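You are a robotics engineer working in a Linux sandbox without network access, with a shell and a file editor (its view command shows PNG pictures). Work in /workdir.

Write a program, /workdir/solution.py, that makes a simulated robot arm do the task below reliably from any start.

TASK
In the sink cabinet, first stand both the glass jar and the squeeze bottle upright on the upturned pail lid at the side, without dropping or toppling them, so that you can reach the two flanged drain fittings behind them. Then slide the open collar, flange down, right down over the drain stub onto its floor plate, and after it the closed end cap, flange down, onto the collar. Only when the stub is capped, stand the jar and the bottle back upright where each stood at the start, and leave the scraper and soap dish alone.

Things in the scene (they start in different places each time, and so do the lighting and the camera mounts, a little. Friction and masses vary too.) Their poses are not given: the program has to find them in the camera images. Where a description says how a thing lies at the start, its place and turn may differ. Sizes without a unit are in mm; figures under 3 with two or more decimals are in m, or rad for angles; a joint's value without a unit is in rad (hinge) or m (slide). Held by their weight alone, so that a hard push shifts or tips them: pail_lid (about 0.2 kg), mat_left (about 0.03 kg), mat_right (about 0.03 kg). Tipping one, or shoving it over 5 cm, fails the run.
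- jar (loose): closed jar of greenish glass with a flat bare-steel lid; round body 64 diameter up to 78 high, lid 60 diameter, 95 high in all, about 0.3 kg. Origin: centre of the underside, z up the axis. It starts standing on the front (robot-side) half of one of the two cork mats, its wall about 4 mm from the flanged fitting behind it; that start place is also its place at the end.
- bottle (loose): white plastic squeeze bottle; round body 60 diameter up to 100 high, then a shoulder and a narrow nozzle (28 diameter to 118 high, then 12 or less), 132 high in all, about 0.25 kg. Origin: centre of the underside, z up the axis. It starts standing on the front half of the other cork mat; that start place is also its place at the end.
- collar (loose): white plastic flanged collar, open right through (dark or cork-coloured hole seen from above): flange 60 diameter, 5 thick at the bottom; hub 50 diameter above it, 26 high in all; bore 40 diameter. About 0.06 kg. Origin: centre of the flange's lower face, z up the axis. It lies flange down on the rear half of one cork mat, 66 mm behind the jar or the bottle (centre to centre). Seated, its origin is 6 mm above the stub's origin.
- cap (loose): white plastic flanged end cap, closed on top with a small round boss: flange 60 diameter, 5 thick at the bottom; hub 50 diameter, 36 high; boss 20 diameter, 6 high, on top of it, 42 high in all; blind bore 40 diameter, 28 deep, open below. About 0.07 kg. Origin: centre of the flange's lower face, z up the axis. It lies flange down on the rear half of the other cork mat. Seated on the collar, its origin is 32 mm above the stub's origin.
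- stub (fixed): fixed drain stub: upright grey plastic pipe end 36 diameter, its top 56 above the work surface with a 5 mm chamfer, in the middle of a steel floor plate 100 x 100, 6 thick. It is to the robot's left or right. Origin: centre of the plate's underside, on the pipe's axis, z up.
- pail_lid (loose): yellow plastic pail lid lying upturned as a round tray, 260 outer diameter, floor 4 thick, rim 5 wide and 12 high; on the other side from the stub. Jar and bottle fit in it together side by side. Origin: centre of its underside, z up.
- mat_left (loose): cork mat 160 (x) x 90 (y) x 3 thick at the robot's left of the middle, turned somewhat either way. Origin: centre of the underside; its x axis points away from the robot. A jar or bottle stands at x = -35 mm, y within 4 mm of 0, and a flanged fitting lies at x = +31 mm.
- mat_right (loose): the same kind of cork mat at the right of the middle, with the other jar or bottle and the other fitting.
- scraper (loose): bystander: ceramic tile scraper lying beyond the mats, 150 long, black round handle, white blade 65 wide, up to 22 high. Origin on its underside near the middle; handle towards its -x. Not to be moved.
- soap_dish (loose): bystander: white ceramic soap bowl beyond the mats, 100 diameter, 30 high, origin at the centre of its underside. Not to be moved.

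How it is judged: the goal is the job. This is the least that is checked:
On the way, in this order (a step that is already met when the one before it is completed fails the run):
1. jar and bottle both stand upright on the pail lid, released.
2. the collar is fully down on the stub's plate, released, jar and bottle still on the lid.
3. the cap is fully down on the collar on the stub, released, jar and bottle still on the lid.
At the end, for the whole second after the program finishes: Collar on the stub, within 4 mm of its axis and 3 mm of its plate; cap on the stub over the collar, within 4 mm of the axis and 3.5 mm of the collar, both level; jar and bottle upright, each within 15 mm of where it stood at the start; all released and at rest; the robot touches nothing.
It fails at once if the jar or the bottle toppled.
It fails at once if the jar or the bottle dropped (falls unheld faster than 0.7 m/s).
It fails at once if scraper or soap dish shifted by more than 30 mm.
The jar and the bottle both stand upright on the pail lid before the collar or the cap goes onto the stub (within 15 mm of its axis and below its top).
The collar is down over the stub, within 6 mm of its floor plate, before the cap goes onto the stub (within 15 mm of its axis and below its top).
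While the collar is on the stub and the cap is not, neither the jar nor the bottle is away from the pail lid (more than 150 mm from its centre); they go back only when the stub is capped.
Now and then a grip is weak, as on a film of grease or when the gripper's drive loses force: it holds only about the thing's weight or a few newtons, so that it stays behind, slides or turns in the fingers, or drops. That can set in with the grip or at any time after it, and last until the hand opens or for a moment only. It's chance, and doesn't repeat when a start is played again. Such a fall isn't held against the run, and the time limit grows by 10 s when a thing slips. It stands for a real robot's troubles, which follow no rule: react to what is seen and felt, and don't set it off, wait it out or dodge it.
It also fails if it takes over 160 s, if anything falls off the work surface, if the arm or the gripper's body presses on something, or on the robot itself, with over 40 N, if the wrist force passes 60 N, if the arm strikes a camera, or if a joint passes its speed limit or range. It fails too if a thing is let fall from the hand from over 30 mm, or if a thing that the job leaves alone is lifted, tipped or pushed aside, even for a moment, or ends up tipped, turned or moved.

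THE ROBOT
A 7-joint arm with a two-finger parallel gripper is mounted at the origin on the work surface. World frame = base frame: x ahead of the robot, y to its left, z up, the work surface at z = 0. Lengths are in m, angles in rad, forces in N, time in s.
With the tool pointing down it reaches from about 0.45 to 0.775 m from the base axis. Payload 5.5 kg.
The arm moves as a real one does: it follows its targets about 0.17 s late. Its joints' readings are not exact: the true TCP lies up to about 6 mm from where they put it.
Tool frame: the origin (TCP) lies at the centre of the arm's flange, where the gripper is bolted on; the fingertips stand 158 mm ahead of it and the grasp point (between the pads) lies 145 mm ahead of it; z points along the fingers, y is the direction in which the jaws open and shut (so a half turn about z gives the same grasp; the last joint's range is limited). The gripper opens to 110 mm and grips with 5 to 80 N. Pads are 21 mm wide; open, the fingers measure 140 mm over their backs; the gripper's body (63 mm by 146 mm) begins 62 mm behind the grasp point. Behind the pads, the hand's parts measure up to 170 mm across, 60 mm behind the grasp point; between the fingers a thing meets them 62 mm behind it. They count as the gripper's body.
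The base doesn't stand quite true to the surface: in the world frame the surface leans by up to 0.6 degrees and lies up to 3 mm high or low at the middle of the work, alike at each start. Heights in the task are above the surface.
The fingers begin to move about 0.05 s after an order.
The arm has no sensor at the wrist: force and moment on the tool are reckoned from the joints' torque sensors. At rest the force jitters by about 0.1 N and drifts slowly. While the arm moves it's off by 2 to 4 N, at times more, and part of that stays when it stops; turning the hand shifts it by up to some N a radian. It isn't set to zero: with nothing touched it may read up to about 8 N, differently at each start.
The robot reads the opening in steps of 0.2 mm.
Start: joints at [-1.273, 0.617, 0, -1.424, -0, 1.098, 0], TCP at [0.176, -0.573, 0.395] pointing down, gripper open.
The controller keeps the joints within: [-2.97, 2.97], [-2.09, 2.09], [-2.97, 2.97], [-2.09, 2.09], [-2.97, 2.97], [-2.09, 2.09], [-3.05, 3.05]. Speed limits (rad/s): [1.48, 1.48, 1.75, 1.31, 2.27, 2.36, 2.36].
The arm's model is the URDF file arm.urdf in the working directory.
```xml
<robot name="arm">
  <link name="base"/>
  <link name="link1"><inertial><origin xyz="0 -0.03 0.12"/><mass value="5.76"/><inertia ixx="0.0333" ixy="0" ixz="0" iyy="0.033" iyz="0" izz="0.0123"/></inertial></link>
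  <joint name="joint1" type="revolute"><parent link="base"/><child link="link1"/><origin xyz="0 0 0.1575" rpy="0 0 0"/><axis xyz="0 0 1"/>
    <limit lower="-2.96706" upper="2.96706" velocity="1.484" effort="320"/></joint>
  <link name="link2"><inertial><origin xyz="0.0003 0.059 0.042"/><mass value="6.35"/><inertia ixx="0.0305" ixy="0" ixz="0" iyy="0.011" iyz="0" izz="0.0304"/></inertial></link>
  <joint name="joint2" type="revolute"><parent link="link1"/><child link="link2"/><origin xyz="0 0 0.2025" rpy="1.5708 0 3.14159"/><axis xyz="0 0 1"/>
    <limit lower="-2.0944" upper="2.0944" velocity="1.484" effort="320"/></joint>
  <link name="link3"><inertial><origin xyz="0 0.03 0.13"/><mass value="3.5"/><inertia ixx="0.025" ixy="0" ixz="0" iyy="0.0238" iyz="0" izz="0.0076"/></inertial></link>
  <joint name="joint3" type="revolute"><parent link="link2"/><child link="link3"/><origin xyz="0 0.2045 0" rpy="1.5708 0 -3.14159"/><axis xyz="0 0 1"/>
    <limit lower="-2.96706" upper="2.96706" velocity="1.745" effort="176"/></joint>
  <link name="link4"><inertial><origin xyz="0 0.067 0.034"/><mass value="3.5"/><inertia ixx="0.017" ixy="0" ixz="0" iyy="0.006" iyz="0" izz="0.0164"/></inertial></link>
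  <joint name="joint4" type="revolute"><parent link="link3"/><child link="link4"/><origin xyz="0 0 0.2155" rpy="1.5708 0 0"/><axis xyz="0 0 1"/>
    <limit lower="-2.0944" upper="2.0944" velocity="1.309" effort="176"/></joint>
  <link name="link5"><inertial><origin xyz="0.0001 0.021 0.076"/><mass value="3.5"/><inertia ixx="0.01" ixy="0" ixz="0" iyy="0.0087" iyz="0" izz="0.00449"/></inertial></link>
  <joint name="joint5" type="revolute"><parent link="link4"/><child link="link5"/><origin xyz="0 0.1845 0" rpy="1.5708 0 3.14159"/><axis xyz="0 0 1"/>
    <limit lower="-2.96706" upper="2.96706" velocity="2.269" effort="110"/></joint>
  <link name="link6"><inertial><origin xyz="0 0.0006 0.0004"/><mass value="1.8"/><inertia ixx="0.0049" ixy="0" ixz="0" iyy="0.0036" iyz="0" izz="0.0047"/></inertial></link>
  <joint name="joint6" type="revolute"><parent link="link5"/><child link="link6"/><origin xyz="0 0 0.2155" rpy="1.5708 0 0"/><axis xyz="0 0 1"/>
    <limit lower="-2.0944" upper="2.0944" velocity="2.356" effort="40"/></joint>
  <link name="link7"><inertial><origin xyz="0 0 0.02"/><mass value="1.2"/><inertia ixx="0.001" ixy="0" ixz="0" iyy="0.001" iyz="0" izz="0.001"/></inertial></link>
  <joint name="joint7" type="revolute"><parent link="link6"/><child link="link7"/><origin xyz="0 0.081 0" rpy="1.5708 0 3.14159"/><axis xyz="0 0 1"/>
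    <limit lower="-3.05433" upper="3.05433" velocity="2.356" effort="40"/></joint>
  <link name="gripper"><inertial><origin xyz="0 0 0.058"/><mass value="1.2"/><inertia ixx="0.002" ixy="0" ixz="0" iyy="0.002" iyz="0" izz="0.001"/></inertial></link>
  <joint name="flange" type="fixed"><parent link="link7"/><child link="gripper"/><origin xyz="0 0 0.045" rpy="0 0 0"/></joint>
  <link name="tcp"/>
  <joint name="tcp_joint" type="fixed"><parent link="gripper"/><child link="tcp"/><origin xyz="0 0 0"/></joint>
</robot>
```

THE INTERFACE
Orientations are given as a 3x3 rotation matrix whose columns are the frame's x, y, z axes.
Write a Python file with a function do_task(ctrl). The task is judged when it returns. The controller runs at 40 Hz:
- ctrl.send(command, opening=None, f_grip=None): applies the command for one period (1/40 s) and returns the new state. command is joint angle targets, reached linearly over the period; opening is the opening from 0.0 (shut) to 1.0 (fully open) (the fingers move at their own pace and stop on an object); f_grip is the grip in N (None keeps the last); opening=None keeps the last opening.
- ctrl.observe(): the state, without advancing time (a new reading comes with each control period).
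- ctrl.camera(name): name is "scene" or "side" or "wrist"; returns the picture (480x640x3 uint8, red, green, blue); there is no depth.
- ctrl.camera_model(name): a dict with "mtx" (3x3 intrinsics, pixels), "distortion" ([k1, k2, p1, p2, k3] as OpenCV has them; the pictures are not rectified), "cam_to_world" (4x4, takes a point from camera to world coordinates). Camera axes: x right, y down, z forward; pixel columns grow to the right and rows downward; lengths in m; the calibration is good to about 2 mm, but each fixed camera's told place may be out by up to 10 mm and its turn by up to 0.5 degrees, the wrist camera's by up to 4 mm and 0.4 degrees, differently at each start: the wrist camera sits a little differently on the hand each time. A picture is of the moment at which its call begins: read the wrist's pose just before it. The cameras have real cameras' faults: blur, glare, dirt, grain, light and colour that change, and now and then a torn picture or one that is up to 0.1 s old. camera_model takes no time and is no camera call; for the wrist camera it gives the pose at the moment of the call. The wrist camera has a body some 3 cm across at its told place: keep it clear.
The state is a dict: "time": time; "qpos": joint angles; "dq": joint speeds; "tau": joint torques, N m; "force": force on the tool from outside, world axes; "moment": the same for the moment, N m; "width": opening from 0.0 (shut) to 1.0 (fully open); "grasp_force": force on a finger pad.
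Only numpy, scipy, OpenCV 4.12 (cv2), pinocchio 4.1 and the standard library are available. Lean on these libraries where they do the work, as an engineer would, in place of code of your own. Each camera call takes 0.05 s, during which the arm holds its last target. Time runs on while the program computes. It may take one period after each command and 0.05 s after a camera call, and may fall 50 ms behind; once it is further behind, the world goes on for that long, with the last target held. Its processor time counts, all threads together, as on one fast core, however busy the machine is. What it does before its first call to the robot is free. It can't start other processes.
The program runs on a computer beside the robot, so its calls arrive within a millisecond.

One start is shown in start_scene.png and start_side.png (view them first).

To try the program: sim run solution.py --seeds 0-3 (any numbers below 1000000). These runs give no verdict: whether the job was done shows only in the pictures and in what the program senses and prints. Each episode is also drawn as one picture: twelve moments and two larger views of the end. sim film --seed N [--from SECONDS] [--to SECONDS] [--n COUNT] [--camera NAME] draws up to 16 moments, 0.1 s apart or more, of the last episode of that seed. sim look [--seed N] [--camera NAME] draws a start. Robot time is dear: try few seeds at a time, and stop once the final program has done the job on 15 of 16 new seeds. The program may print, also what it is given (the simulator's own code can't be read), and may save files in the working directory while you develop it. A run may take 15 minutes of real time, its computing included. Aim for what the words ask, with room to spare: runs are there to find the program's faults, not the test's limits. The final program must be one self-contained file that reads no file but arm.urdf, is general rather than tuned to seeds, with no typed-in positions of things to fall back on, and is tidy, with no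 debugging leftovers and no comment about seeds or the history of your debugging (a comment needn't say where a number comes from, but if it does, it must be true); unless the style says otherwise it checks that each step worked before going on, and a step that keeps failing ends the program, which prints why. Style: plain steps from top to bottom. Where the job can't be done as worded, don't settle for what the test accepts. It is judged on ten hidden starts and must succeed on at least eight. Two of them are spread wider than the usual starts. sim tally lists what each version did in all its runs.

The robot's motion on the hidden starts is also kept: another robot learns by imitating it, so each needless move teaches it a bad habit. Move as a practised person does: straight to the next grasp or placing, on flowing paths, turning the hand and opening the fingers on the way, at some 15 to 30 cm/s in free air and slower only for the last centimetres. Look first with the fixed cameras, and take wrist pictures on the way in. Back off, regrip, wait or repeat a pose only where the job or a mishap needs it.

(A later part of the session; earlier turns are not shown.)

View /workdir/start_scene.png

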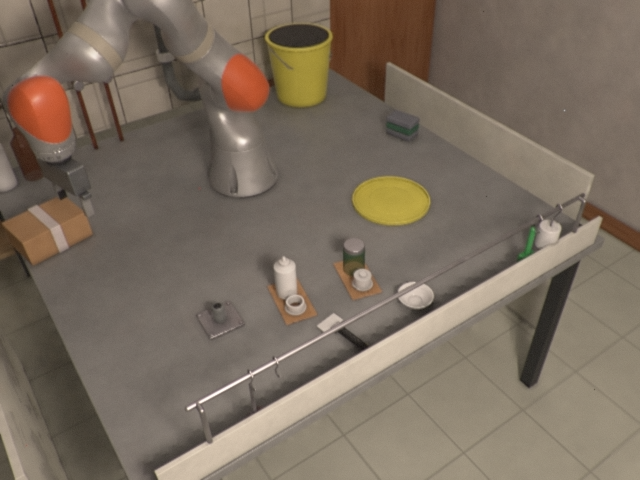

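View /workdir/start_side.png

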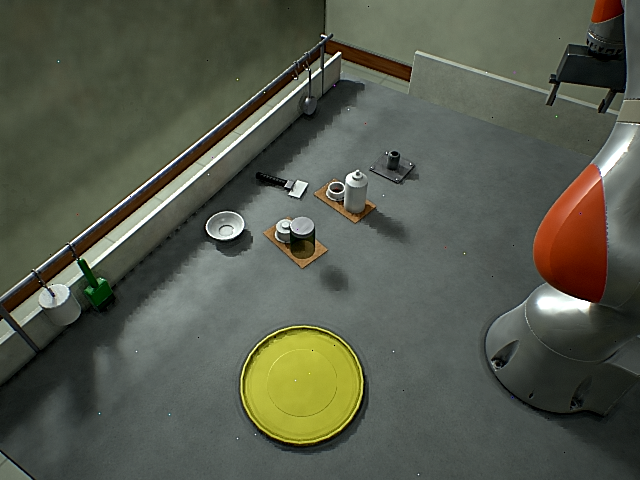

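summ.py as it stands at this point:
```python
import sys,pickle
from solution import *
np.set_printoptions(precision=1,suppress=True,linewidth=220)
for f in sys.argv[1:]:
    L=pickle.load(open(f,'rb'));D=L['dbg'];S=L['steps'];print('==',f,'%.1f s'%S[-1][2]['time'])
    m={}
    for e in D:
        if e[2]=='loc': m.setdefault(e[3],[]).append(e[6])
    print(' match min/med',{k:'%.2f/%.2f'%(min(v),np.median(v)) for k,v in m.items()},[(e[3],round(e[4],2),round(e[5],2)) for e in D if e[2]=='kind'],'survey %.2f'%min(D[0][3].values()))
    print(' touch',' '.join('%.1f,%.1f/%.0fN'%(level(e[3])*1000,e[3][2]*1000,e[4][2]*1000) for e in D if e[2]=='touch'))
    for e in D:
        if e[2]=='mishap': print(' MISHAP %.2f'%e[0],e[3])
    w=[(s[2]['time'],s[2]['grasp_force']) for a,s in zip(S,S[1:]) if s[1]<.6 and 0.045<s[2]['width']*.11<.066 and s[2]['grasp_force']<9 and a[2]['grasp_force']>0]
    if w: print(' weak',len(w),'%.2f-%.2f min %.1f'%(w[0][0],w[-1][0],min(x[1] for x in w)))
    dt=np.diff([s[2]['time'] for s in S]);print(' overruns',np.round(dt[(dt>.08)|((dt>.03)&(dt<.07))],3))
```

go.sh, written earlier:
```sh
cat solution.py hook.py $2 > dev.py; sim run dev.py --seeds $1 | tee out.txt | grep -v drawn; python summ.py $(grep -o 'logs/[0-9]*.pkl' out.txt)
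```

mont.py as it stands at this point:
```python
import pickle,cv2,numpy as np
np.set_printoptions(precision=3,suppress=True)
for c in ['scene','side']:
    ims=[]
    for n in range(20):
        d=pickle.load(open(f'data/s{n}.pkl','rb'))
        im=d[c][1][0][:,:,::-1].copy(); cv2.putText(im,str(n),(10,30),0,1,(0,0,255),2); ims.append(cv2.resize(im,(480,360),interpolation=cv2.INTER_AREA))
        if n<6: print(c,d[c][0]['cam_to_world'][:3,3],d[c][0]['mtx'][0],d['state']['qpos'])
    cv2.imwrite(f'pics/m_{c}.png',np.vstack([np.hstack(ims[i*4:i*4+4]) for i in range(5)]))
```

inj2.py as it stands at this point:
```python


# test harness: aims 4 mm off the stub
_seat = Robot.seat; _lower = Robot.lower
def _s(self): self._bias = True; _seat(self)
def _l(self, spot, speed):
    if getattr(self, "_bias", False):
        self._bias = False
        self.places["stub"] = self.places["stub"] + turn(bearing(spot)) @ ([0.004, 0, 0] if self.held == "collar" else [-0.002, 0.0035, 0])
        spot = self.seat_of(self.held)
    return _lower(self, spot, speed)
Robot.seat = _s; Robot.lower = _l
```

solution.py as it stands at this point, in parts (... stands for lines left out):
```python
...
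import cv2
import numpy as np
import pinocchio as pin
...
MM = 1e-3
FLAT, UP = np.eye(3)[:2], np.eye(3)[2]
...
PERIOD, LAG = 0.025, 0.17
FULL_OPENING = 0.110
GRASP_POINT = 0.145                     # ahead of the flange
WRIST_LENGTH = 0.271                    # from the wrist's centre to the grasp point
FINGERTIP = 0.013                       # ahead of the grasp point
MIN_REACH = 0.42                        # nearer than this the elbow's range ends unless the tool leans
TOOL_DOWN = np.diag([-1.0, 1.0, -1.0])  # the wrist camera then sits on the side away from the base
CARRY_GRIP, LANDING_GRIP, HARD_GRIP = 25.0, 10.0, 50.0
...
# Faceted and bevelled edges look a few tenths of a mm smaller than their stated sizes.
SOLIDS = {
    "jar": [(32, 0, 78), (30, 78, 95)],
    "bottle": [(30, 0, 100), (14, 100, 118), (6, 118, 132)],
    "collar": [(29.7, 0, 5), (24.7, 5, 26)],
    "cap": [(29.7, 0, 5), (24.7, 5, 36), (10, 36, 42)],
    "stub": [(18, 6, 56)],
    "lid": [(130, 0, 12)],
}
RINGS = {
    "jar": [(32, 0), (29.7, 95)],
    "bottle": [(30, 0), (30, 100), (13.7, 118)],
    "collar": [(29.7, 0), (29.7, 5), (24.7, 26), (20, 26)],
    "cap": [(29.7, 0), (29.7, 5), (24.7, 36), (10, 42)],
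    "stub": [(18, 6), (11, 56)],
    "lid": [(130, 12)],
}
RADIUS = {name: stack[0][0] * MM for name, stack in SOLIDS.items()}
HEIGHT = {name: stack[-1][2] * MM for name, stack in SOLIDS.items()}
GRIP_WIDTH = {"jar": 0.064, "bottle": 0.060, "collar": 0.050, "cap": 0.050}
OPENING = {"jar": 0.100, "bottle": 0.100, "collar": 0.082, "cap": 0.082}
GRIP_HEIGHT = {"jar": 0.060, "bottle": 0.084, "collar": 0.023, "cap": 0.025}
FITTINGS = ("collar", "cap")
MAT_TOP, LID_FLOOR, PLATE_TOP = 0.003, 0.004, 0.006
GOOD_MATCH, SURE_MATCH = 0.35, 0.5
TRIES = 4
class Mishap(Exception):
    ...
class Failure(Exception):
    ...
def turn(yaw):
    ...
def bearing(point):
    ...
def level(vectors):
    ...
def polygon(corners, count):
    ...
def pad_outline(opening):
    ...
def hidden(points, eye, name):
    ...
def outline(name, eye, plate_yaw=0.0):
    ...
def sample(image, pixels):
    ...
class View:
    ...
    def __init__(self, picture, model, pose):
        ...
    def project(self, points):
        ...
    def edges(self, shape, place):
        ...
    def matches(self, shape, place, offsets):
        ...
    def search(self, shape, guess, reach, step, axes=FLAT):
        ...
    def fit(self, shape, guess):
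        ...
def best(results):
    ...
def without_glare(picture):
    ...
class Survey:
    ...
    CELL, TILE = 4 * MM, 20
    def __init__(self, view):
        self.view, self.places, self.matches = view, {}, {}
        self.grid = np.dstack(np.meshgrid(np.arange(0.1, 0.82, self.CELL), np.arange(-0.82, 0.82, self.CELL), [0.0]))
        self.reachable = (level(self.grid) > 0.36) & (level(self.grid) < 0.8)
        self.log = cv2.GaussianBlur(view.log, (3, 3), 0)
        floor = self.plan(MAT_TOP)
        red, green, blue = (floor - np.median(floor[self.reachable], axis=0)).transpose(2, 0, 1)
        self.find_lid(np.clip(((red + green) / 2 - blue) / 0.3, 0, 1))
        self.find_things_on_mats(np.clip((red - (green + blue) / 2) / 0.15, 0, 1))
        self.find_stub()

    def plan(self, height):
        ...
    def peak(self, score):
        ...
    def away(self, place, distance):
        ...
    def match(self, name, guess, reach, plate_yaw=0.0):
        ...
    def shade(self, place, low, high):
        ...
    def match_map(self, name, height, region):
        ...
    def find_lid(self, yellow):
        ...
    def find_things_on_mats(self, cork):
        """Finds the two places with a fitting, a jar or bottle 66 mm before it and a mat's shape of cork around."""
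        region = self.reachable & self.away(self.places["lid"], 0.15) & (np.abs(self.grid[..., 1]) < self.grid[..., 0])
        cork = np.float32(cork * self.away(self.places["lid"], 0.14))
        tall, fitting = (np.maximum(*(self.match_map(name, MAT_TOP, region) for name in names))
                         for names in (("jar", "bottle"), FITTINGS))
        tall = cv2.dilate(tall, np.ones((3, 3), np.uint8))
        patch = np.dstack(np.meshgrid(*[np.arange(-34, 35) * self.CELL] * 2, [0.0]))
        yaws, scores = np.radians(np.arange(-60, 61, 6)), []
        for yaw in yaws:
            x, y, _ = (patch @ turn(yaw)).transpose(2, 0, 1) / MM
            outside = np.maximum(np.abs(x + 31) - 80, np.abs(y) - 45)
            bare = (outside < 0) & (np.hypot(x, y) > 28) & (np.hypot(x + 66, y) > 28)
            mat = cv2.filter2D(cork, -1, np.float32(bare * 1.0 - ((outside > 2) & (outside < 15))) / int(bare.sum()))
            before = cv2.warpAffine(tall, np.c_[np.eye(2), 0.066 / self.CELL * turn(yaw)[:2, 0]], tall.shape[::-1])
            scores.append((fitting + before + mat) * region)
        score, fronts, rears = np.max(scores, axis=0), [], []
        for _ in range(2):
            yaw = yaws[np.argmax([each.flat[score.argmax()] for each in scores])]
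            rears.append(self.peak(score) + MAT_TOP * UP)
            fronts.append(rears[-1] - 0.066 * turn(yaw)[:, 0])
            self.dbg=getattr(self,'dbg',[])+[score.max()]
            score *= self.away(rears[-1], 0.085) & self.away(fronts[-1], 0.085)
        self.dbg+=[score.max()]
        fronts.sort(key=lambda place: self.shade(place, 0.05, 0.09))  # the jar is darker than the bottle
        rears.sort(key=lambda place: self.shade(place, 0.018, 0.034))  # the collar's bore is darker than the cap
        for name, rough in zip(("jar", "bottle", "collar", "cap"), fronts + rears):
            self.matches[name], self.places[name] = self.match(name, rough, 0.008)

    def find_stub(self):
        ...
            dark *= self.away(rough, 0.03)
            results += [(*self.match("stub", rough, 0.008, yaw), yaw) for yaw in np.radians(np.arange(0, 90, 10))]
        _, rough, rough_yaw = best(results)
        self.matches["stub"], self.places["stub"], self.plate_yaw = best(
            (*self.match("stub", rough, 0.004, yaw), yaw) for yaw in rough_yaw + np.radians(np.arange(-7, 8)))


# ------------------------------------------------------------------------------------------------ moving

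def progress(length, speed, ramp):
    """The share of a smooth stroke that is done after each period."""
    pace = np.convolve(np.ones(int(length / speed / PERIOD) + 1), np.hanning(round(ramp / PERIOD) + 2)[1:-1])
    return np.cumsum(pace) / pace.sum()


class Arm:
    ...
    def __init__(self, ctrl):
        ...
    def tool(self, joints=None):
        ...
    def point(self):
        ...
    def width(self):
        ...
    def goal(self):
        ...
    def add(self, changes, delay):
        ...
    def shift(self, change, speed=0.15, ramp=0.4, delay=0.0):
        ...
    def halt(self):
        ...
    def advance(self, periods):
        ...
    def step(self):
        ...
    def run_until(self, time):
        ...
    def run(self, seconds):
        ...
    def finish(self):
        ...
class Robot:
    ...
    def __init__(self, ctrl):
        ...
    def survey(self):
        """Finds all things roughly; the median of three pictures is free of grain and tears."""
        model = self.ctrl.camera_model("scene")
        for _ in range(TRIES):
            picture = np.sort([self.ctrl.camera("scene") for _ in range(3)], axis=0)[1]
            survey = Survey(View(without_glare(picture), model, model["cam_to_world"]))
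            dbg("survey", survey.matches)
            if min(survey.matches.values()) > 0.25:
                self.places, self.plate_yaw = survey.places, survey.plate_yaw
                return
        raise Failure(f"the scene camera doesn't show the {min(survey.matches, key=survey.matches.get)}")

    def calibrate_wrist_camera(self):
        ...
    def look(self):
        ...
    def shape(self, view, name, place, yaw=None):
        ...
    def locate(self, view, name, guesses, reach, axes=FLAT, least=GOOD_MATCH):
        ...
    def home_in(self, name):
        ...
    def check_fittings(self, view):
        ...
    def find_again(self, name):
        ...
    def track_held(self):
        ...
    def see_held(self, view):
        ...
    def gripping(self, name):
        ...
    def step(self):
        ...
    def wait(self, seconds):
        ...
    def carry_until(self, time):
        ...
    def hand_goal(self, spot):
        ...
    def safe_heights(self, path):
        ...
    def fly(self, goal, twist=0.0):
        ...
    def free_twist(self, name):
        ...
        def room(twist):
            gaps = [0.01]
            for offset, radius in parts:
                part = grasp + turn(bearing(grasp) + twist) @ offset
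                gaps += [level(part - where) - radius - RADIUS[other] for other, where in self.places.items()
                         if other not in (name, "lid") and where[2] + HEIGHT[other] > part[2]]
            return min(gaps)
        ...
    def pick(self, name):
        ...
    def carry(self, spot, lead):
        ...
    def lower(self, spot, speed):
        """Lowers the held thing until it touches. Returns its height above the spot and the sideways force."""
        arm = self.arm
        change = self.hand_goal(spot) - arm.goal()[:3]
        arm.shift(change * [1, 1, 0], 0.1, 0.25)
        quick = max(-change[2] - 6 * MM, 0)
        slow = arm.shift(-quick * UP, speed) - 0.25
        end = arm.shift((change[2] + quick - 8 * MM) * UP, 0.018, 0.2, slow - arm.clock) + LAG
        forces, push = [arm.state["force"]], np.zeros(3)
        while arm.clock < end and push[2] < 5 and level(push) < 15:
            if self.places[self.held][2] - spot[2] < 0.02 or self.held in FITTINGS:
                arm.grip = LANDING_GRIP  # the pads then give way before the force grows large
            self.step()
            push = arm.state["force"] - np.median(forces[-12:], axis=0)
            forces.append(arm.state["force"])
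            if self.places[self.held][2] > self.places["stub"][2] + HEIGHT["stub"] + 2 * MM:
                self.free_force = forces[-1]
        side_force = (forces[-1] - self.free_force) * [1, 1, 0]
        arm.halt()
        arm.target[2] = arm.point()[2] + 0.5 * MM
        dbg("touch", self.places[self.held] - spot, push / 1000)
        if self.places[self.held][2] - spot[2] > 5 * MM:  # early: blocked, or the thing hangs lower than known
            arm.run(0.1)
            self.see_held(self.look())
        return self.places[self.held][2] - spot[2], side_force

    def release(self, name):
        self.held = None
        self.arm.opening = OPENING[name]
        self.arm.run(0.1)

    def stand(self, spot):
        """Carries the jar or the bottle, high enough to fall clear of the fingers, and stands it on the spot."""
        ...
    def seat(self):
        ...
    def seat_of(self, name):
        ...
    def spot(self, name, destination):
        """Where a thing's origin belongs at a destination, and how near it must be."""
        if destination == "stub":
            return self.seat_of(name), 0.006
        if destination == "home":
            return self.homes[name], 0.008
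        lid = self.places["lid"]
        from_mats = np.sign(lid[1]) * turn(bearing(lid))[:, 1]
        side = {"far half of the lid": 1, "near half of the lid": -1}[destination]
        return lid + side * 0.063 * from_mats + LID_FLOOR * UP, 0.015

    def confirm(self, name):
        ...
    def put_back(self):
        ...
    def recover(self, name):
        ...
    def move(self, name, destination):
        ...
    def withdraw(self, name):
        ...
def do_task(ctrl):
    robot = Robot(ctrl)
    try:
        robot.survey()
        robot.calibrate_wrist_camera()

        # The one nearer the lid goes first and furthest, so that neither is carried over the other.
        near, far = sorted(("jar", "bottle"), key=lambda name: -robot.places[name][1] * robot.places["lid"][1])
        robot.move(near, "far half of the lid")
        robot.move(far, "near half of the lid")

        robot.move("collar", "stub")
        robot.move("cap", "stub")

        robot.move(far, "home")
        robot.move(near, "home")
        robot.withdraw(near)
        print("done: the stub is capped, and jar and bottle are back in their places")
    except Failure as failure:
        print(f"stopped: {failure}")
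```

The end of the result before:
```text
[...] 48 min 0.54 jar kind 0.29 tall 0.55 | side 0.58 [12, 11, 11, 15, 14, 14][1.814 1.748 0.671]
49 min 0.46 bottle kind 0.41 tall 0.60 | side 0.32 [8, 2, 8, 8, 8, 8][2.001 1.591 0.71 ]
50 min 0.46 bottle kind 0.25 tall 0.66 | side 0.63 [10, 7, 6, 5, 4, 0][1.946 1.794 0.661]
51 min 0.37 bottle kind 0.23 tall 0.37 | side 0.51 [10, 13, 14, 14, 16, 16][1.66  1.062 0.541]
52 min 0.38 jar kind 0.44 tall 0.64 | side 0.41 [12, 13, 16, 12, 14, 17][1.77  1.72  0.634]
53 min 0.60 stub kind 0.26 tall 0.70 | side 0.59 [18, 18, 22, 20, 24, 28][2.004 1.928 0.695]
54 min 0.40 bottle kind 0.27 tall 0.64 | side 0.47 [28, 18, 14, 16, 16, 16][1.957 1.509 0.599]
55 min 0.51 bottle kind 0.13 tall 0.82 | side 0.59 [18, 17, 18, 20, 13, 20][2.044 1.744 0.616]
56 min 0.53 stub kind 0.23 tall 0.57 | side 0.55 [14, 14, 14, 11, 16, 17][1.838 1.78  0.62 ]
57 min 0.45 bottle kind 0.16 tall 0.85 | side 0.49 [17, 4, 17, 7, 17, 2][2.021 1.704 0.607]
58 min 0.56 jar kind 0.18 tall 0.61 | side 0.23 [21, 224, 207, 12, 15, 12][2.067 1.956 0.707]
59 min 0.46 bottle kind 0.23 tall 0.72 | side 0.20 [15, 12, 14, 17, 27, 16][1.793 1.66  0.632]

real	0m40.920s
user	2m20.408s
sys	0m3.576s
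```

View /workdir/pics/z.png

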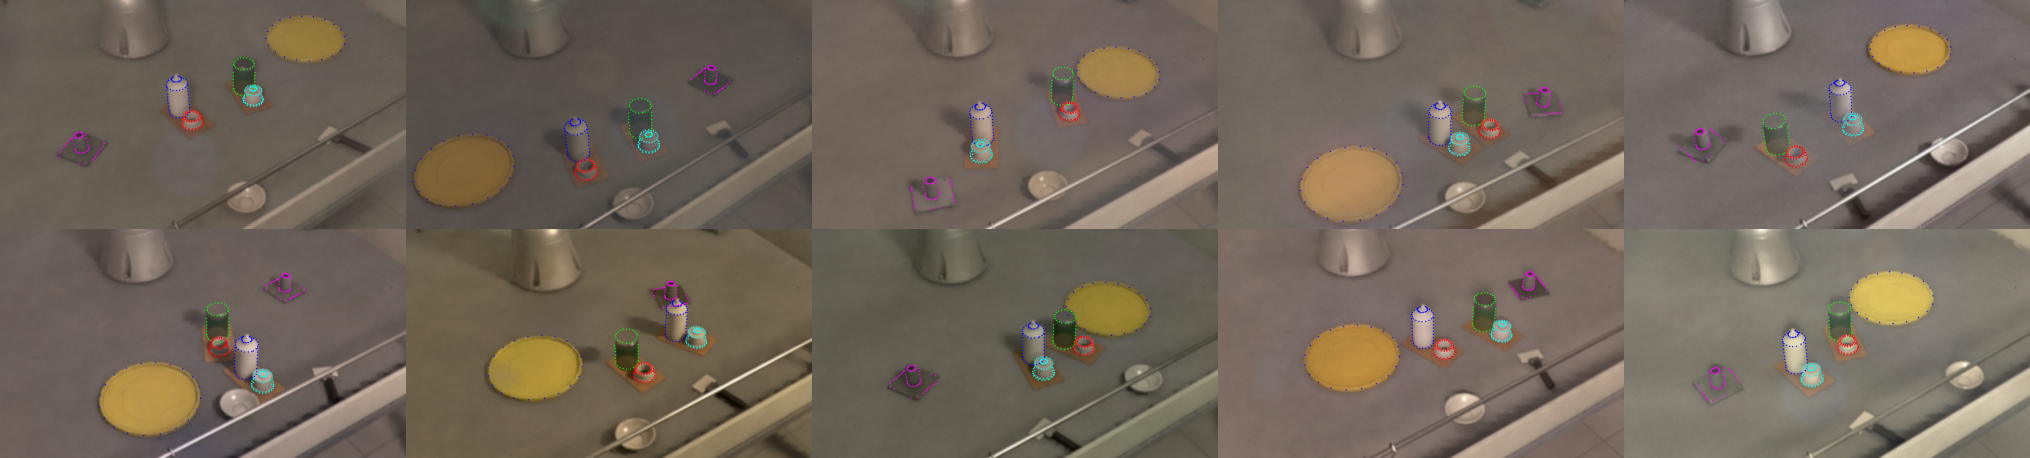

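```bash
cd /workdir; python - <<'E'
exec(open('ed.py').read())
rep("            self.dbg=getattr(self,'dbg',[])+[score.max()]\n","");rep("        self.dbg+=[score.max()]\n","")
rep("self.shade(place, 0.05, 0.09)","self.shade(place, 0.025, 0.06)")
rep("values()) > 0.25","values()) > 0.2")
save()
E
cat > t6.py <<'E'
import solution as SS
from solution import *
import pickle,glob
from multiprocessing import Pool
SS.SOLIDS['dish']=[(50,29,30)];SS.RINGS['dish']=[(49,30)]
def f(n):
    d=pickle.load(open(f'data/s{n}.pkl','rb'))
    m,I=d['scene'];v=View(without_glare(np.sort(I,axis=0)[1]),m,m['cam_to_world']);S=Survey(v);P=S.places
    reg=(S.grid[...,0]>.55)&(abs(S.grid[...,1])<.4)
    for p in P.values(): reg&=S.away(p,.085)
    mm=S.match_map('dish',0,reg);D=S.peak(mm)
    c=min(level(P[k]+turn(bearing(P[k]))@[a,b,0]-D)-.05 for k in FITTINGS for a in(-.0105,.0105) for b in(-.056,.056))
    return round(c*1000),n,round(float(mm.max()),2),round(float(S.shade(P['bottle'],.025,.06)-S.shade(P['jar'],.025,.06)),2),round(float(S.shade(P['bottle'],.05,.09)-S.shade(P['jar'],.05,.09)),2)
R=sorted(Pool(4).map(f,range(60)));print(R[:10]);print(min(r[3] for r in R),min(r[4] for r in R))
E
python t6.py
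sed -i 's/def _s(self): self._bias = True; _seat(self)/def _s(self):\n    self._bias = True\n    try: _seat(self)\n    finally: self._bias = False/' inj2.py; cat inj.py inj2.py > inj3.py; bash go.sh 19-19 inj3.py
```

```text
[(6, 24, 0.84, 0.87, 0.65), (11, 40, 0.47, 0.68, 0.55), (16, 49, 0.79, 0.84, 0.6), (27, 27, 0.29, 0.79, 0.43), (34, 47, 0.31, 0.81, 0.55), (37, 30, 0.32, 0.89, 0.67), (64, 20, 0.33, 0.93, 0.49), (69, 58, 0.64, 0.91, 0.61), (73, 19, 0.78, 0.94, 0.63), (76, 5, 0.76, 0.82, 0.68)]
0.32 0.28
seed 19: ran (67.4 s, 0.42 s of it while the program computed)
  peaks (forces smoothed over 0.04 s; joint_speed as a share of its limit): {'wrist_N': 16.78, 'joint_speed': 0.59}
  printed:
    the collar slid 39 mm in the fingers
    the collar slipped from the pads
    the collar binds on the stub, giving way
    the collar binds on the stub, giving way
    the collar binds on the stub, giving way
    the collar binds on the stub, giving way
    the collar sticks on the stub
    the collar slid 66 mm in the fingers
    the collar slipped from the pads
    the collar binds on the stub, giving way
    the collar binds on the stub, giving way
    the cap binds on the stub, giving way
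    done: the stub is capped, and jar and bottle are back in their places
    logs/367627.pkl
1 run
== logs/367627.pkl 65.9 s
 match min/med {'jar': '0.81/0.90', 'bottle': '0.77/0.87', 'collar': '0.07/0.77', 'stub': '0.04/0.79', 'cap': '0.68/0.78'} [('collar', 0.89, 0.64)] survey 0.46
 touch 0.2,4.9/20N 0.1,1.9/18N 0.8,23.6/11N 1.0,24.4/6N 0.4,21.1/6N 1.2,21.4/7N 0.0,3.7/6N 1.0,25.2/6N 0.7,26.0/5N 0.1,-2.6/11N 0.2,20.7/11N 0.0,3.7/5N 0.1,0.4/16N 0.1,0.9/23N
 MISHAP 20.92 the collar slipped from the pads
 MISHAP 28.57 the collar sticks on the stub
 MISHAP 34.87 the collar slipped from the pads
 weak 2 20.62-34.49 min 0.0
 overruns []
```

```bash
cd /workdir; python an.py logs/367627.pkl 25.3-28.6 | cut -c1-130 | awk '($1>24 && $1<29)' | awk 'NR<28 || NR%2==0'
```

```text
24.02 #33 collar [599.7 -46.2   4.9] d [0.1 0.2 0.5] m 0.82 s 0.05 rel [  0.   -0.  -22.7] v 0.104
24.02 hang [ 0.3 -0.  23.2] 0.0
24.14 #34 collar [600.  -46.2  22.1] d [ 0.4 -0.   0.5] m 0.81 s 0.05 rel [  0.1  -0.  -22.7] v 0.156
24.14 hang [ 0.3 -0.  23.2] 0.0
24.67 #35 collar [578.4 -75.5  71.8] d [ 0.8 -0.   0.6] m 0.74 s 0.05 rel [  0.6   0.  -22.6] v 0.213
24.67 hang [-0.2  0.  23.2] 0.0
25.12 #36 collar [ 510.6 -164.9   72.3] d [0.3 0.  0.4] m 0.63 s 0.05 rel [  0.4   0.1 -22.8] v 0.258
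25.12 hang [-0.2  0.1 23.2] 0.0
25.19 #37 stub [ 460.1 -233.8   -2.3] d [5.6 2.8 5.8] m 0.83 s 0.12 rel [-17.5 -62.7 -97.4] v 0.255
25.29 #38 stub [ 459.7 -233.9   -2.9] d [-0.4 -0.2 -0.6] m 0.78 s 0.12 rel [ -8.8 -40.4 -98. ] v 0.216
25.42 #39 collar [ 469.  -219.2   72.9] d [0.4 0.  1. ] m 0.68 s 0.12 rel [  0.5   0.3 -22.2] v 0.148
25.42 hang [ 0.1  0.3 23.2] 0.0
25.42 #39 stub [ 459.  -234.1   -5.6] d [-0.7 -0.2 -2.6] m 0.68 s 0.12 rel [  -2.2  -17.5 -100.7] v 0.148
26.42 touch [-0.7  0.3 23.6] [-8.6  3.8 11. ]
26.59 #40 collar [ 457.  -232.4   18.1] d [-5.1  3.  -4.6] m 0.59 s 0.12 rel [ -6.1   0.7 -27.8] v 0.019
26.59 hang [ 3.1  0.6 23.2] 0.0
26.99 touch [-0.8  0.6 24.4] [-5.4  3.6  5.6]
27.17 #41 collar [ 456.7 -232.2   18.3] d [-3.4  2.1 -6.6] m 0.55 s 0.12 rel [ -7.1   1.  -29.8] v 0.008
27.17 hang [ 2.7  0.9 23.2] 0.0
27.69 touch [ 0.4 -0.1 21.1] [-0.5  2.9  5.9]
27.87 #42 collar [ 456.2 -232.9   17.5] d [-3.2  0.8 -3.2] m 0.69 s 0.12 rel [ -6.    0.2 -26.4] v 0.017
27.87 hang [ 3.9  0.2 23.2] 0.0
28.29 touch [-0.9 -0.8 21.4] [-9.2 -3.4  6.7]
28.47 #43 collar [ 457.6 -232.    20.2] d [-1.4  0.5 -1.5] m 0.65 s 0.12 rel [ -5.4  -0.1 -24.7] v 0.011
28.47 hang [ 4.3 -0.  23.2] 0.0
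28.57 mishap the collar sticks on the stub
28.89 #44 collar [ 458.2 -231.9   24.4] d [-0.7  0.4 -0.9] m 0.58 s 0.12 rel [ -5.1  -0.  -24.2] v 0.002
28.89 hang [ 4.5 -0.  23.2] 0.0
25.342 [ 458.4 -233.    95.1] [ 470.8 -216.1   95.1] [-2.9 -3.5  2.6] 48.9 25.0 0.3454545454545455
25.442 [ 459.6 -233.8   94.3] [ 463.4 -226.5   95.1] [-3.2 -3.2  1.6] 49.1 10.0 0.3454545454545455
25.492 [ 460.3 -234.    93. ] [ 461.6 -229.5   94.9] [-3.8 -2.5  2.2] 49.1 10.0 0.3454545454545455
25.542 [ 461.2 -234.7   91. ] [ 460.8 -231.3   94.5] [-3.6 -1.8  3. ] 49.1 10.0 0.3454545454545455
25.592 [ 462.2 -235.5   88.4] [ 460.6 -232.5   93.7] [-3.4 -1.4  3.2] 49.1 10.0 0.3454545454545455
25.642 [ 462.8 -236.1   85.3] [ 461.  -233.5   92.4] [-3.3 -1.6  2.8] 49.1 10.0 0.3454545454545455
25.692 [ 462.9 -236.2   82.2] [ 461.5 -234.4   90.5] [-3.1 -2.2  3. ] 49.1 10.0 0.3454545454545455
25.742 [ 462.9 -236.2   79.1] [ 462.  -235.1   88.1] [-2.6 -2.9  3.4] 49.1 10.0 0.3454545454545455
25.792 [ 462.9 -236.2   76.1] [ 462.4 -235.5   85.5] [-2.5 -2.9  3.4] 49.1 10.0 0.3454545454545455
25.842 [ 462.9 -236.2   73.1] [ 462.6 -235.8   82.6] [-2.7 -3.   3.2] 49.1 10.0 0.3454545454545455
25.892 [ 462.9 -236.2   70.1] [ 462.7 -235.9   79.7] [-3.  -2.9  2.9] 49.1 10.0 0.3454545454545455
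25.942 [ 462.9 -236.2   67.2] [ 462.8 -236.    76.8] [-2.8 -2.8  2.9] 49.1 10.0 0.3454545454545455
25.992 [ 462.9 -236.2   64.2] [ 462.9 -236.1   73.8] [-3.1 -2.8  3.2] 49.1 10.0 0.3454545454545455
26.042 [ 462.9 -236.2   61.3] [ 462.9 -236.1   70.9] [-3.  -2.5  4.6] 49.1 10.0 0.3454545454545455
26.092 [ 462.9 -236.2   58.3] [ 462.8 -236.1   67.9] [-3.7 -1.7  6. ] 48.9 10.0 0.3454545454545455
26.142 [ 462.9 -236.2   55.4] [ 462.8 -236.1   65. ] [-5.7 -1.1  4.6] 48.9 10.0 0.3454545454545455
26.192 [ 462.9 -236.2   52.4] [ 462.7 -236.1   62. ] [-5.1 -1.9  4.5] 48.9 10.0 0.3454545454545455
26.242 [ 462.9 -236.2   49.5] [ 462.7 -236.1   59. ] [-5.2 -1.5  4.8] 48.9 10.0 0.3454545454545455
26.292 [ 462.9 -236.2   46.5] [ 462.6 -236.    56. ] [-6.  -1.2  4.8] 48.6 10.0 0.3454545454545455
26.342 [ 462.9 -236.2   43.5] [ 462.5 -236.    53.1] [-7.5 -0.8  6.1] 48.6 10.0 0.3454545454545455
26.392 [ 462.9 -236.2   40.6] [ 462.4 -235.9   50.1] [-10.2   0.7   9.5] 48.6 10.0 0.3454545454545455
26.442 [ 462.9 -236.2   49.1] [ 462.1 -235.8   47.2] [-11.8   1.   15.5] 48.6 10.0 0.3454545454545455
26.492 [ 462.9 -236.2   49.1] [ 462.2 -235.8   45.4] [-10.1   0.2   5.9] 48.6 10.0 0.3454545454545455
26.542 [ 462.9 -236.2   49.1] [ 462.1 -235.8   45.9] [-8.5 -0.5  0.9] 48.6 10.0 0.3454545454545455
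26.642 [ 462.9 -236.2   50.1] [ 462.4 -235.9   47.7] [-6.9 -1.2  2.1] 48.6 10.0 0.3454545454545455
26.692 [ 462.9 -236.2   51.1] [ 462.5 -236.    48.4] [-5.8 -1.8  1.9] 48.6 10.0 0.3454545454545455
26.742 [ 463.  -236.2   51.1] [ 462.6 -236.    49.2] [-4.4 -2.2  2.1] 48.6 10.0 0.3454545454545455
26.792 [ 463.1 -236.4   50.9] [ 462.7 -236.1   49.9] [-3.8 -2.2  2.3] 48.6 10.0 0.3454545454545455
26.842 [ 463.4 -236.6   50.2] [ 462.8 -236.1   50.3] [-3.9 -2.1  2.1] 48.6 10.0 0.3454545454545455
26.892 [ 463.5 -236.8   48.9] [ 462.8 -236.2   50.4] [-5.  -1.3  2.4] 48.6 10.0 0.3454545454545455
26.942 [ 463.6 -236.9   47. ] [ 462.9 -236.3   50.2] [-7.3 -0.2  5.3] 48.6 10.0 0.3454545454545455
26.992 [ 463.6 -236.9   44.5] [ 462.8 -236.3   49.4] [-10.1   1.6   7.7] 48.6 10.0 0.3454545454545455
27.042 [ 463.6 -236.9   49.9] [ 462.7 -236.3   48.2] [-11.7   2.4   7.1] 48.6 10.0 0.3454545454545455
27.092 [ 463.6 -236.9   49.9] [ 462.6 -236.3   48. ] [-11.1   2.3   2.7] 48.6 10.0 0.3454545454545455
27.192 [ 463.6 -236.9   50.2] [ 462.7 -236.3   48.8] [-10.4   1.6   1.9] 48.6 10.0 0.3454545454545455
27.242 [ 463.6 -236.9   51.6] [ 462.7 -236.4   49.2] [-9.8  1.2  1.4] 48.6 10.0 0.3454545454545455
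27.292 [ 463.6 -236.9   51.9] [ 462.8 -236.4   49.7] [-8.8  0.7  1.7] 48.6 10.0 0.3454545454545455
27.342 [ 463.2 -236.7   51.8] [ 462.9 -236.5   50.3] [-7.9  0.4  1.8] 48.6 10.0 0.3454545454545455
27.392 [ 462.5 -236.4   51.4] [ 462.9 -236.5   50.8] [-6.6 -0.3  2. ] 48.6 10.0 0.3454545454545455
27.442 [ 461.9 -236.1   50.4] [ 462.9 -236.5   51.1] [-4.1 -1.5  2.2] 48.6 10.0 0.3454545454545455
27.492 [ 461.5 -235.9   48.7] [ 462.8 -236.5   51.1] [-2.  -2.6  2.8] 48.6 10.0 0.3454545454545455
27.542 [ 461.5 -235.9   46.4] [ 462.5 -236.4   50.7] [-1.5 -2.9  2.6] 48.6 10.0 0.3454545454545455
27.592 [ 461.5 -235.9   43.6] [ 462.2 -236.2   49.6] [-0.9 -3.   3.1] 48.6 10.0 0.3454545454545455
27.642 [ 461.5 -235.9   40.7] [ 462.  -236.1   48.1] [-0.1 -2.5  3.8] 48.6 10.0 0.3454545454545455
27.692 [ 461.5 -235.9   37.8] [ 461.8 -236.    46.1] [-2.1  0.4  8.4] 48.6 10.0 0.3454545454545455
27.742 [ 461.5 -235.9   46.6] [ 461.6 -235.8   43.9] [-2.8  0.3  6.2] 48.6 10.0 0.3454545454545455
27.792 [ 461.5 -235.9   46.6] [ 461.5 -235.7   43.6] [-0.7 -1.   0.2] 48.6 10.0 0.3454545454545455
27.892 [ 461.5 -235.9   46.9] [ 461.6 -235.9   45.2] [-0.8 -2.   2.5] 48.6 10.0 0.3454545454545455
27.942 [ 461.5 -235.9   48.3] [ 461.6 -235.9   45.8] [-0.6 -2.3  2.3] 48.6 10.0 0.3454545454545455
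27.992 [ 461.5 -235.9   48.6] [ 461.6 -235.9   46.4] [-0.4 -2.6  2.5] 48.6 10.0 0.3454545454545455
28.042 [ 461.7 -235.7   48.5] [ 461.6 -235.9   47.2] [-0.9 -2.4  2.4] 48.6 10.0 0.3454545454545455
28.092 [ 462.3 -235.    48. ] [ 461.7 -235.9   47.7] [-1.2 -2.5  2.5] 48.6 10.0 0.3454545454545455
28.142 [ 462.9 -234.3   47.1] [ 461.8 -235.7   47.9] [-1.9 -3.   2.9] 48.6 10.0 0.3454545454545455
28.192 [ 463.3 -233.9   45.4] [ 462.  -235.4   47.9] [-2.6 -2.8  3.2] 48.6 10.0 0.3454545454545455
28.242 [ 463.4 -233.8   43.2] [ 462.4 -235.    47.4] [-4.9 -3.1  4.7] 48.6 10.0 0.3454545454545455
28.292 [ 463.4 -233.8   40.5] [ 462.5 -234.6   46.3] [-10.9  -6.1   9.5] 48.6 10.0 0.3454545454545455
28.342 [ 463.4 -233.8   46.8] [ 462.4 -234.5   44.9] [-13.5  -9.3  10.3] 48.6 10.0 0.3454545454545455
28.392 [ 463.4 -233.8   46.8] [ 462.4 -234.4   44.7] [-12.1 -10.9   1.1] 48.6 10.0 0.3454545454545455
28.492 [ 463.4 -233.8   47.1] [ 462.5 -234.3   45.7] [-11.4 -10.    0.1] 48.6 10.0 0.3454545454545455
28.542 [ 463.4 -233.8   48.6] [ 462.6 -234.2   46.1] [-11.  -10.2  -0.4] 48.6 10.0 0.3454545454545455
28.592 [ 463.4 -233.8   48.8] [ 462.6 -234.2   46.6] [-10.3 -10.1  -0.4] 48.6 10.0 0.3454545454545455
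```

```bash
cd /workdir; python - <<'E'
exec(open('ed.py').read())
rep('''            arm.run(0.1)
            self.see_held(self.look())
''','''            arm.run(0.1)
            hang = self.hang
            self.hang = hang + [0, 0, self.see_held(self.look())]  # only the depth: a blocked thing may be tilted
            self.track_held()
''')
rep('''            hang = self.hang
            self.hang = hang + [0, 0, self.see_held(self.look())]  # only the depth: a blocked thing may be tilted
''','''            hang = self.hang
            slid = self.see_held(self.look())
            self.hang = hang + [0, 0, slid]  # only the depth counts, for a blocked thing may be tilted
''')
rep('''    "lid": [(130, 0, 12)],
''','''    "lid": [(130, 0, 12)],
    "dish": [(50, 15, 30)],
''')
rep('''    "lid": [(130, 12)],
''','''    "lid": [(130, 12)],
    "dish": [(49, 30)],
''')
rep("        self.find_stub()\n","        self.find_stub()\n        self.find_dish()\n")
rep('''

# ------------------------------------------------------------------------------------------------ moving''','''
    def find_dish(self):
        """Notes the soap dish if it stands close enough to a fitting to be in the fingers' way."""
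        region = ~(self.away(self.places["collar"], 0.17) & self.away(self.places["cap"], 0.17))
        for place in self.places.values():
            region &= self.away(place, 0.08)
        score = self.match_map("dish", 0.0, region)
        if score.max() > SURE_MATCH:
            self.places["dish"] = self.peak(score)


# ------------------------------------------------------------------------------------------------ moving''')
rep('''                gaps += [level(part - where) - radius - RADIUS[other] for other, where in self.places.items()
                         if other not in (name, "lid") and where[2] + HEIGHT[other] > part[2]]''','''                gaps += [level(part - where) - radius - size * MM
                         for other, where in self.places.items() if other not in (name, "lid")
                         for size, _, top in SOLIDS[other] if where[2] + top * MM > part[2]]''')
save()
E
cat > t7.py <<'E'
from solution import *
import pickle
from multiprocessing import Pool
def f(n):
    d=pickle.load(open(f'data/s{n}.pkl','rb'))
    m,I=d['scene'];S=Survey(View(without_glare(np.sort(I,axis=0)[1]),m,m['cam_to_world']))
    r=Robot.__new__(Robot);r.places=S.places;t=[r.free_twist(k) for k in('jar','bottle')]
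    near, far = sorted(("jar", "bottle"), key=lambda name: -r.places[name][1] * r.places["lid"][1])
    r.places[near]=r.spot(near,"far half of the lid")[0];r.places[far]=r.spot(far,"near half of the lid")[0]
    t+=[r.free_twist(k) for k in('collar','cap',far)]
    return n,'dish' in r.places,np.degrees(t).round().tolist()
print([r for r in Pool(4).map(f,range(60)) if r[1] or any(r[2])])
E
python t7.py; echo "{}" > faults.txt; bash go.sh 19-19 inj3.py & sleep 5; cat solution.py hook.py > dev2.py; sim run dev2.py --seeds 24-24; wait
```

```text
[(2, True, [0.0, 0.0, 0.0, 0.0, 0.0]), (5, True, [0.0, 0.0, 0.0, 0.0, 0.0]), (10, True, [0.0, 0.0, 0.0, 0.0, 0.0]), (11, True, [0.0, 0.0, 0.0, 0.0, 0.0]), (15, True, [0.0, 0.0, 0.0, 0.0, 0.0]), (19, True, [0.0, 0.0, 0.0, 0.0, 0.0]), (24, True, [0.0, 0.0, 0.0, -30.0, 0.0]), (26, True, [0.0, 0.0, 0.0, 0.0, 0.0]), (35, True, [0.0, 0.0, 0.0, 0.0, 0.0]), (36, True, [0.0, 0.0, 0.0, 0.0, 0.0]), (41, False, [30.0, 30.0, 0.0, 0.0, 0.0]), (45, True, [0.0, 0.0, 0.0, 0.0, 0.0]), (47, True, [0.0, 0.0, 0.0, 0.0, 0.0]), (49, True, [0.0, 0.0, 0.0, 0.0, 0.0]), (56, True, [0.0, 0.0, 0.0, 0.0, 0.0]), (58, True, [0.0, 0.0, 0.0, 0.0, 0.0])]
seed 24: ran (45.41 s, 0.38 s of it while the program computed)
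  peaks (forces smoothed over 0.04 s; joint_speed as a share of its limit): {'wrist_N': 16.92, 'joint_speed': 0.53}
  printed:
    done: the stub is capped, and jar and bottle are back in their places
    logs/227591.pkl
seed 24 drawn, picture: /workdir/pics/film_83_24.png
1 run
seed 19: ran (50.63 s, 0.36 s of it while the program computed)
  peaks (forces smoothed over 0.04 s; joint_speed as a share of its limit): {'wrist_N': 27.28, 'joint_speed': 0.6}
  printed:
    the collar binds on the stub, giving way
    the collar binds on the stub, giving way
    the collar binds on the stub, giving way
    the cap binds on the stub, giving way
    done: the stub is capped, and jar and bottle are back in their places
    logs/367627.pkl
1 run
== logs/367627.pkl 49.2 s
 match min/med {'jar': '0.82/0.91', 'bottle': '0.76/0.88', 'collar': '0.59/0.77', 'stub': '-0.00/0.81', 'cap': '0.66/0.77'} [('collar', 0.89, 0.65)] survey 0.46
 touch 0.1,0.8/15N 0.1,1.9/14N 0.6,25.1/9N 0.8,22.1/6N 0.2,20.0/6N 0.1,-3.5/15N 0.1,24.0/9N 0.1,4.8/8N 0.1,0.8/12N 0.1,0.9/17N
 overruns []
```

View /workdir/pics/film_83_24.png

```bash
cd /workdir; python summ.py logs/227591.pkl; python an.py logs/227591.pkl | head -12 | cut -c1-260; python - <<'E'
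from solution import *
import pickle
for n in (41,24,43):
    d=pickle.load(open(f'data/s{n}.pkl','rb'))
    m,I=d['scene'];S=Survey(View(without_glare(np.sort(I,axis=0)[1]),m,m['cam_to_world']));print(n,{k:(v[:2]*1000).round().tolist() for k,v in S.places.items()})
E
```

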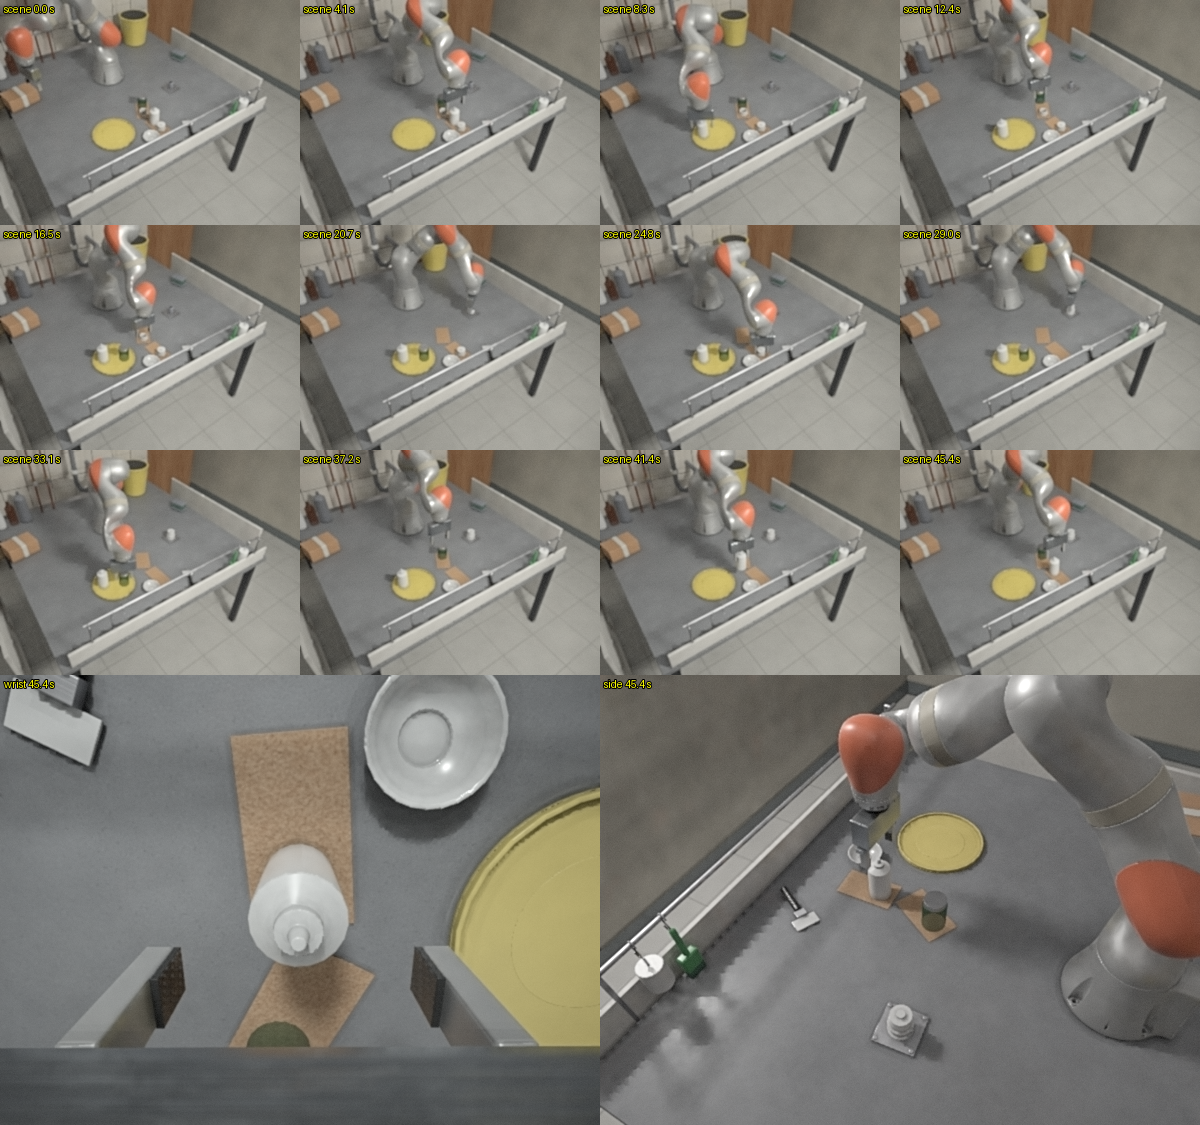

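```text
== logs/227591.pkl 44.0 s
 match min/med {'bottle': '0.66/0.78', 'jar': '0.84/0.90', 'collar': '0.62/0.69', 'stub': '0.68/0.86', 'cap': '0.50/0.61'} [('cap', 0.69, 0.51)] survey 0.46
 touch 0.1,-1.0/18N 0.1,-4.1/11N 0.0,-1.9/11N 0.0,0.4/21N 0.1,-0.5/10N 0.1,-1.5/20N
 overruns []
0.53 survey {'lid': 0.9660865068435669, 'jar': 0.5014674067497253, 'bottle': 0.5453886389732361, 'collar': 0.45913174748420715, 'cap': 0.678065299987793, 'stub': 0.5156360268592834}
{'lid': array([ 584., -280.,    0.]), 'jar': array([468.8,   7. ,   3. ]), 'bottle': array([638.4, -14.9,   3. ]), 'collar': array([524., -26.,   3.]), 'cap': array([706.,  -8.,   3.]), 'stub': array([402., 306.,   0.]), 'dish': array([ 744., -112.,    0.])}
3.53 #4 bottle [632.9  -6.1  -0.7] d [-5.5  8.8 -3.7] m 0.67 s 0.11 rel [  37.2   80.2 -184.3] v 0.260
3.63 #5 bottle [633.4  -7.    0.6] d [ 0.6 -0.9  1.3] m 0.66 s 0.11 rel [  26.3   56.4 -180.3] v 0.231
3.63 kind cap 0.6890671849250793 0.5060180425643921
4.76 #6 bottle [632.6  -6.7  -0.5] d [-0.8  0.3 -1.1] m 0.78 s 0.10 rel [ -0.8   0.3 -86.7] v 0.017
5.28 #7 bottle [632.4  -6.7   8.1] d [-0.4  0.1 -0.8] m 0.77 s 0.10 rel [ -0.8   0.3 -85.6] v 0.103
5.28 hang [ 0.2  0.3 84.8] 0.0
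5.41 #8 bottle [632.5  -6.6  24.1] d [-0.6  0.  -2.1] m 0.79 s 0.10 rel [ -0.9   0.3 -86.9] v 0.155
5.41 hang [-0.5  0.3 84.8] 0.0
6.08 #9 bottle [615.7 -75.6  74.1] d [-1.4  0.2 -2.3] m 0.80 s 0.10 rel [ -0.9   0.4 -87.1] v 0.247
6.08 hang [-0.6  0.3 84.8] 0.0
41 {'lid': [486.0, 282.0], 'jar': [528.0, 81.0], 'bottle': [531.0, -30.0], 'collar': [584.0, 110.0], 'cap': [598.0, -42.0], 'stub': [428.0, -352.0]}
24 {'lid': [584.0, -280.0], 'jar': [469.0, 7.0], 'bottle': [638.0, -15.0], 'collar': [524.0, -26.0], 'cap': [706.0, -8.0], 'stub': [402.0, 306.0], 'dish': [744.0, -112.0]}
43 {'lid': [368.0, -366.0], 'jar': [415.0, 141.0], 'bottle': [431.0, -32.0], 'collar': [468.0, 174.0], 'cap': [496.0, -50.0], 'stub': [366.0, 314.0]}
```

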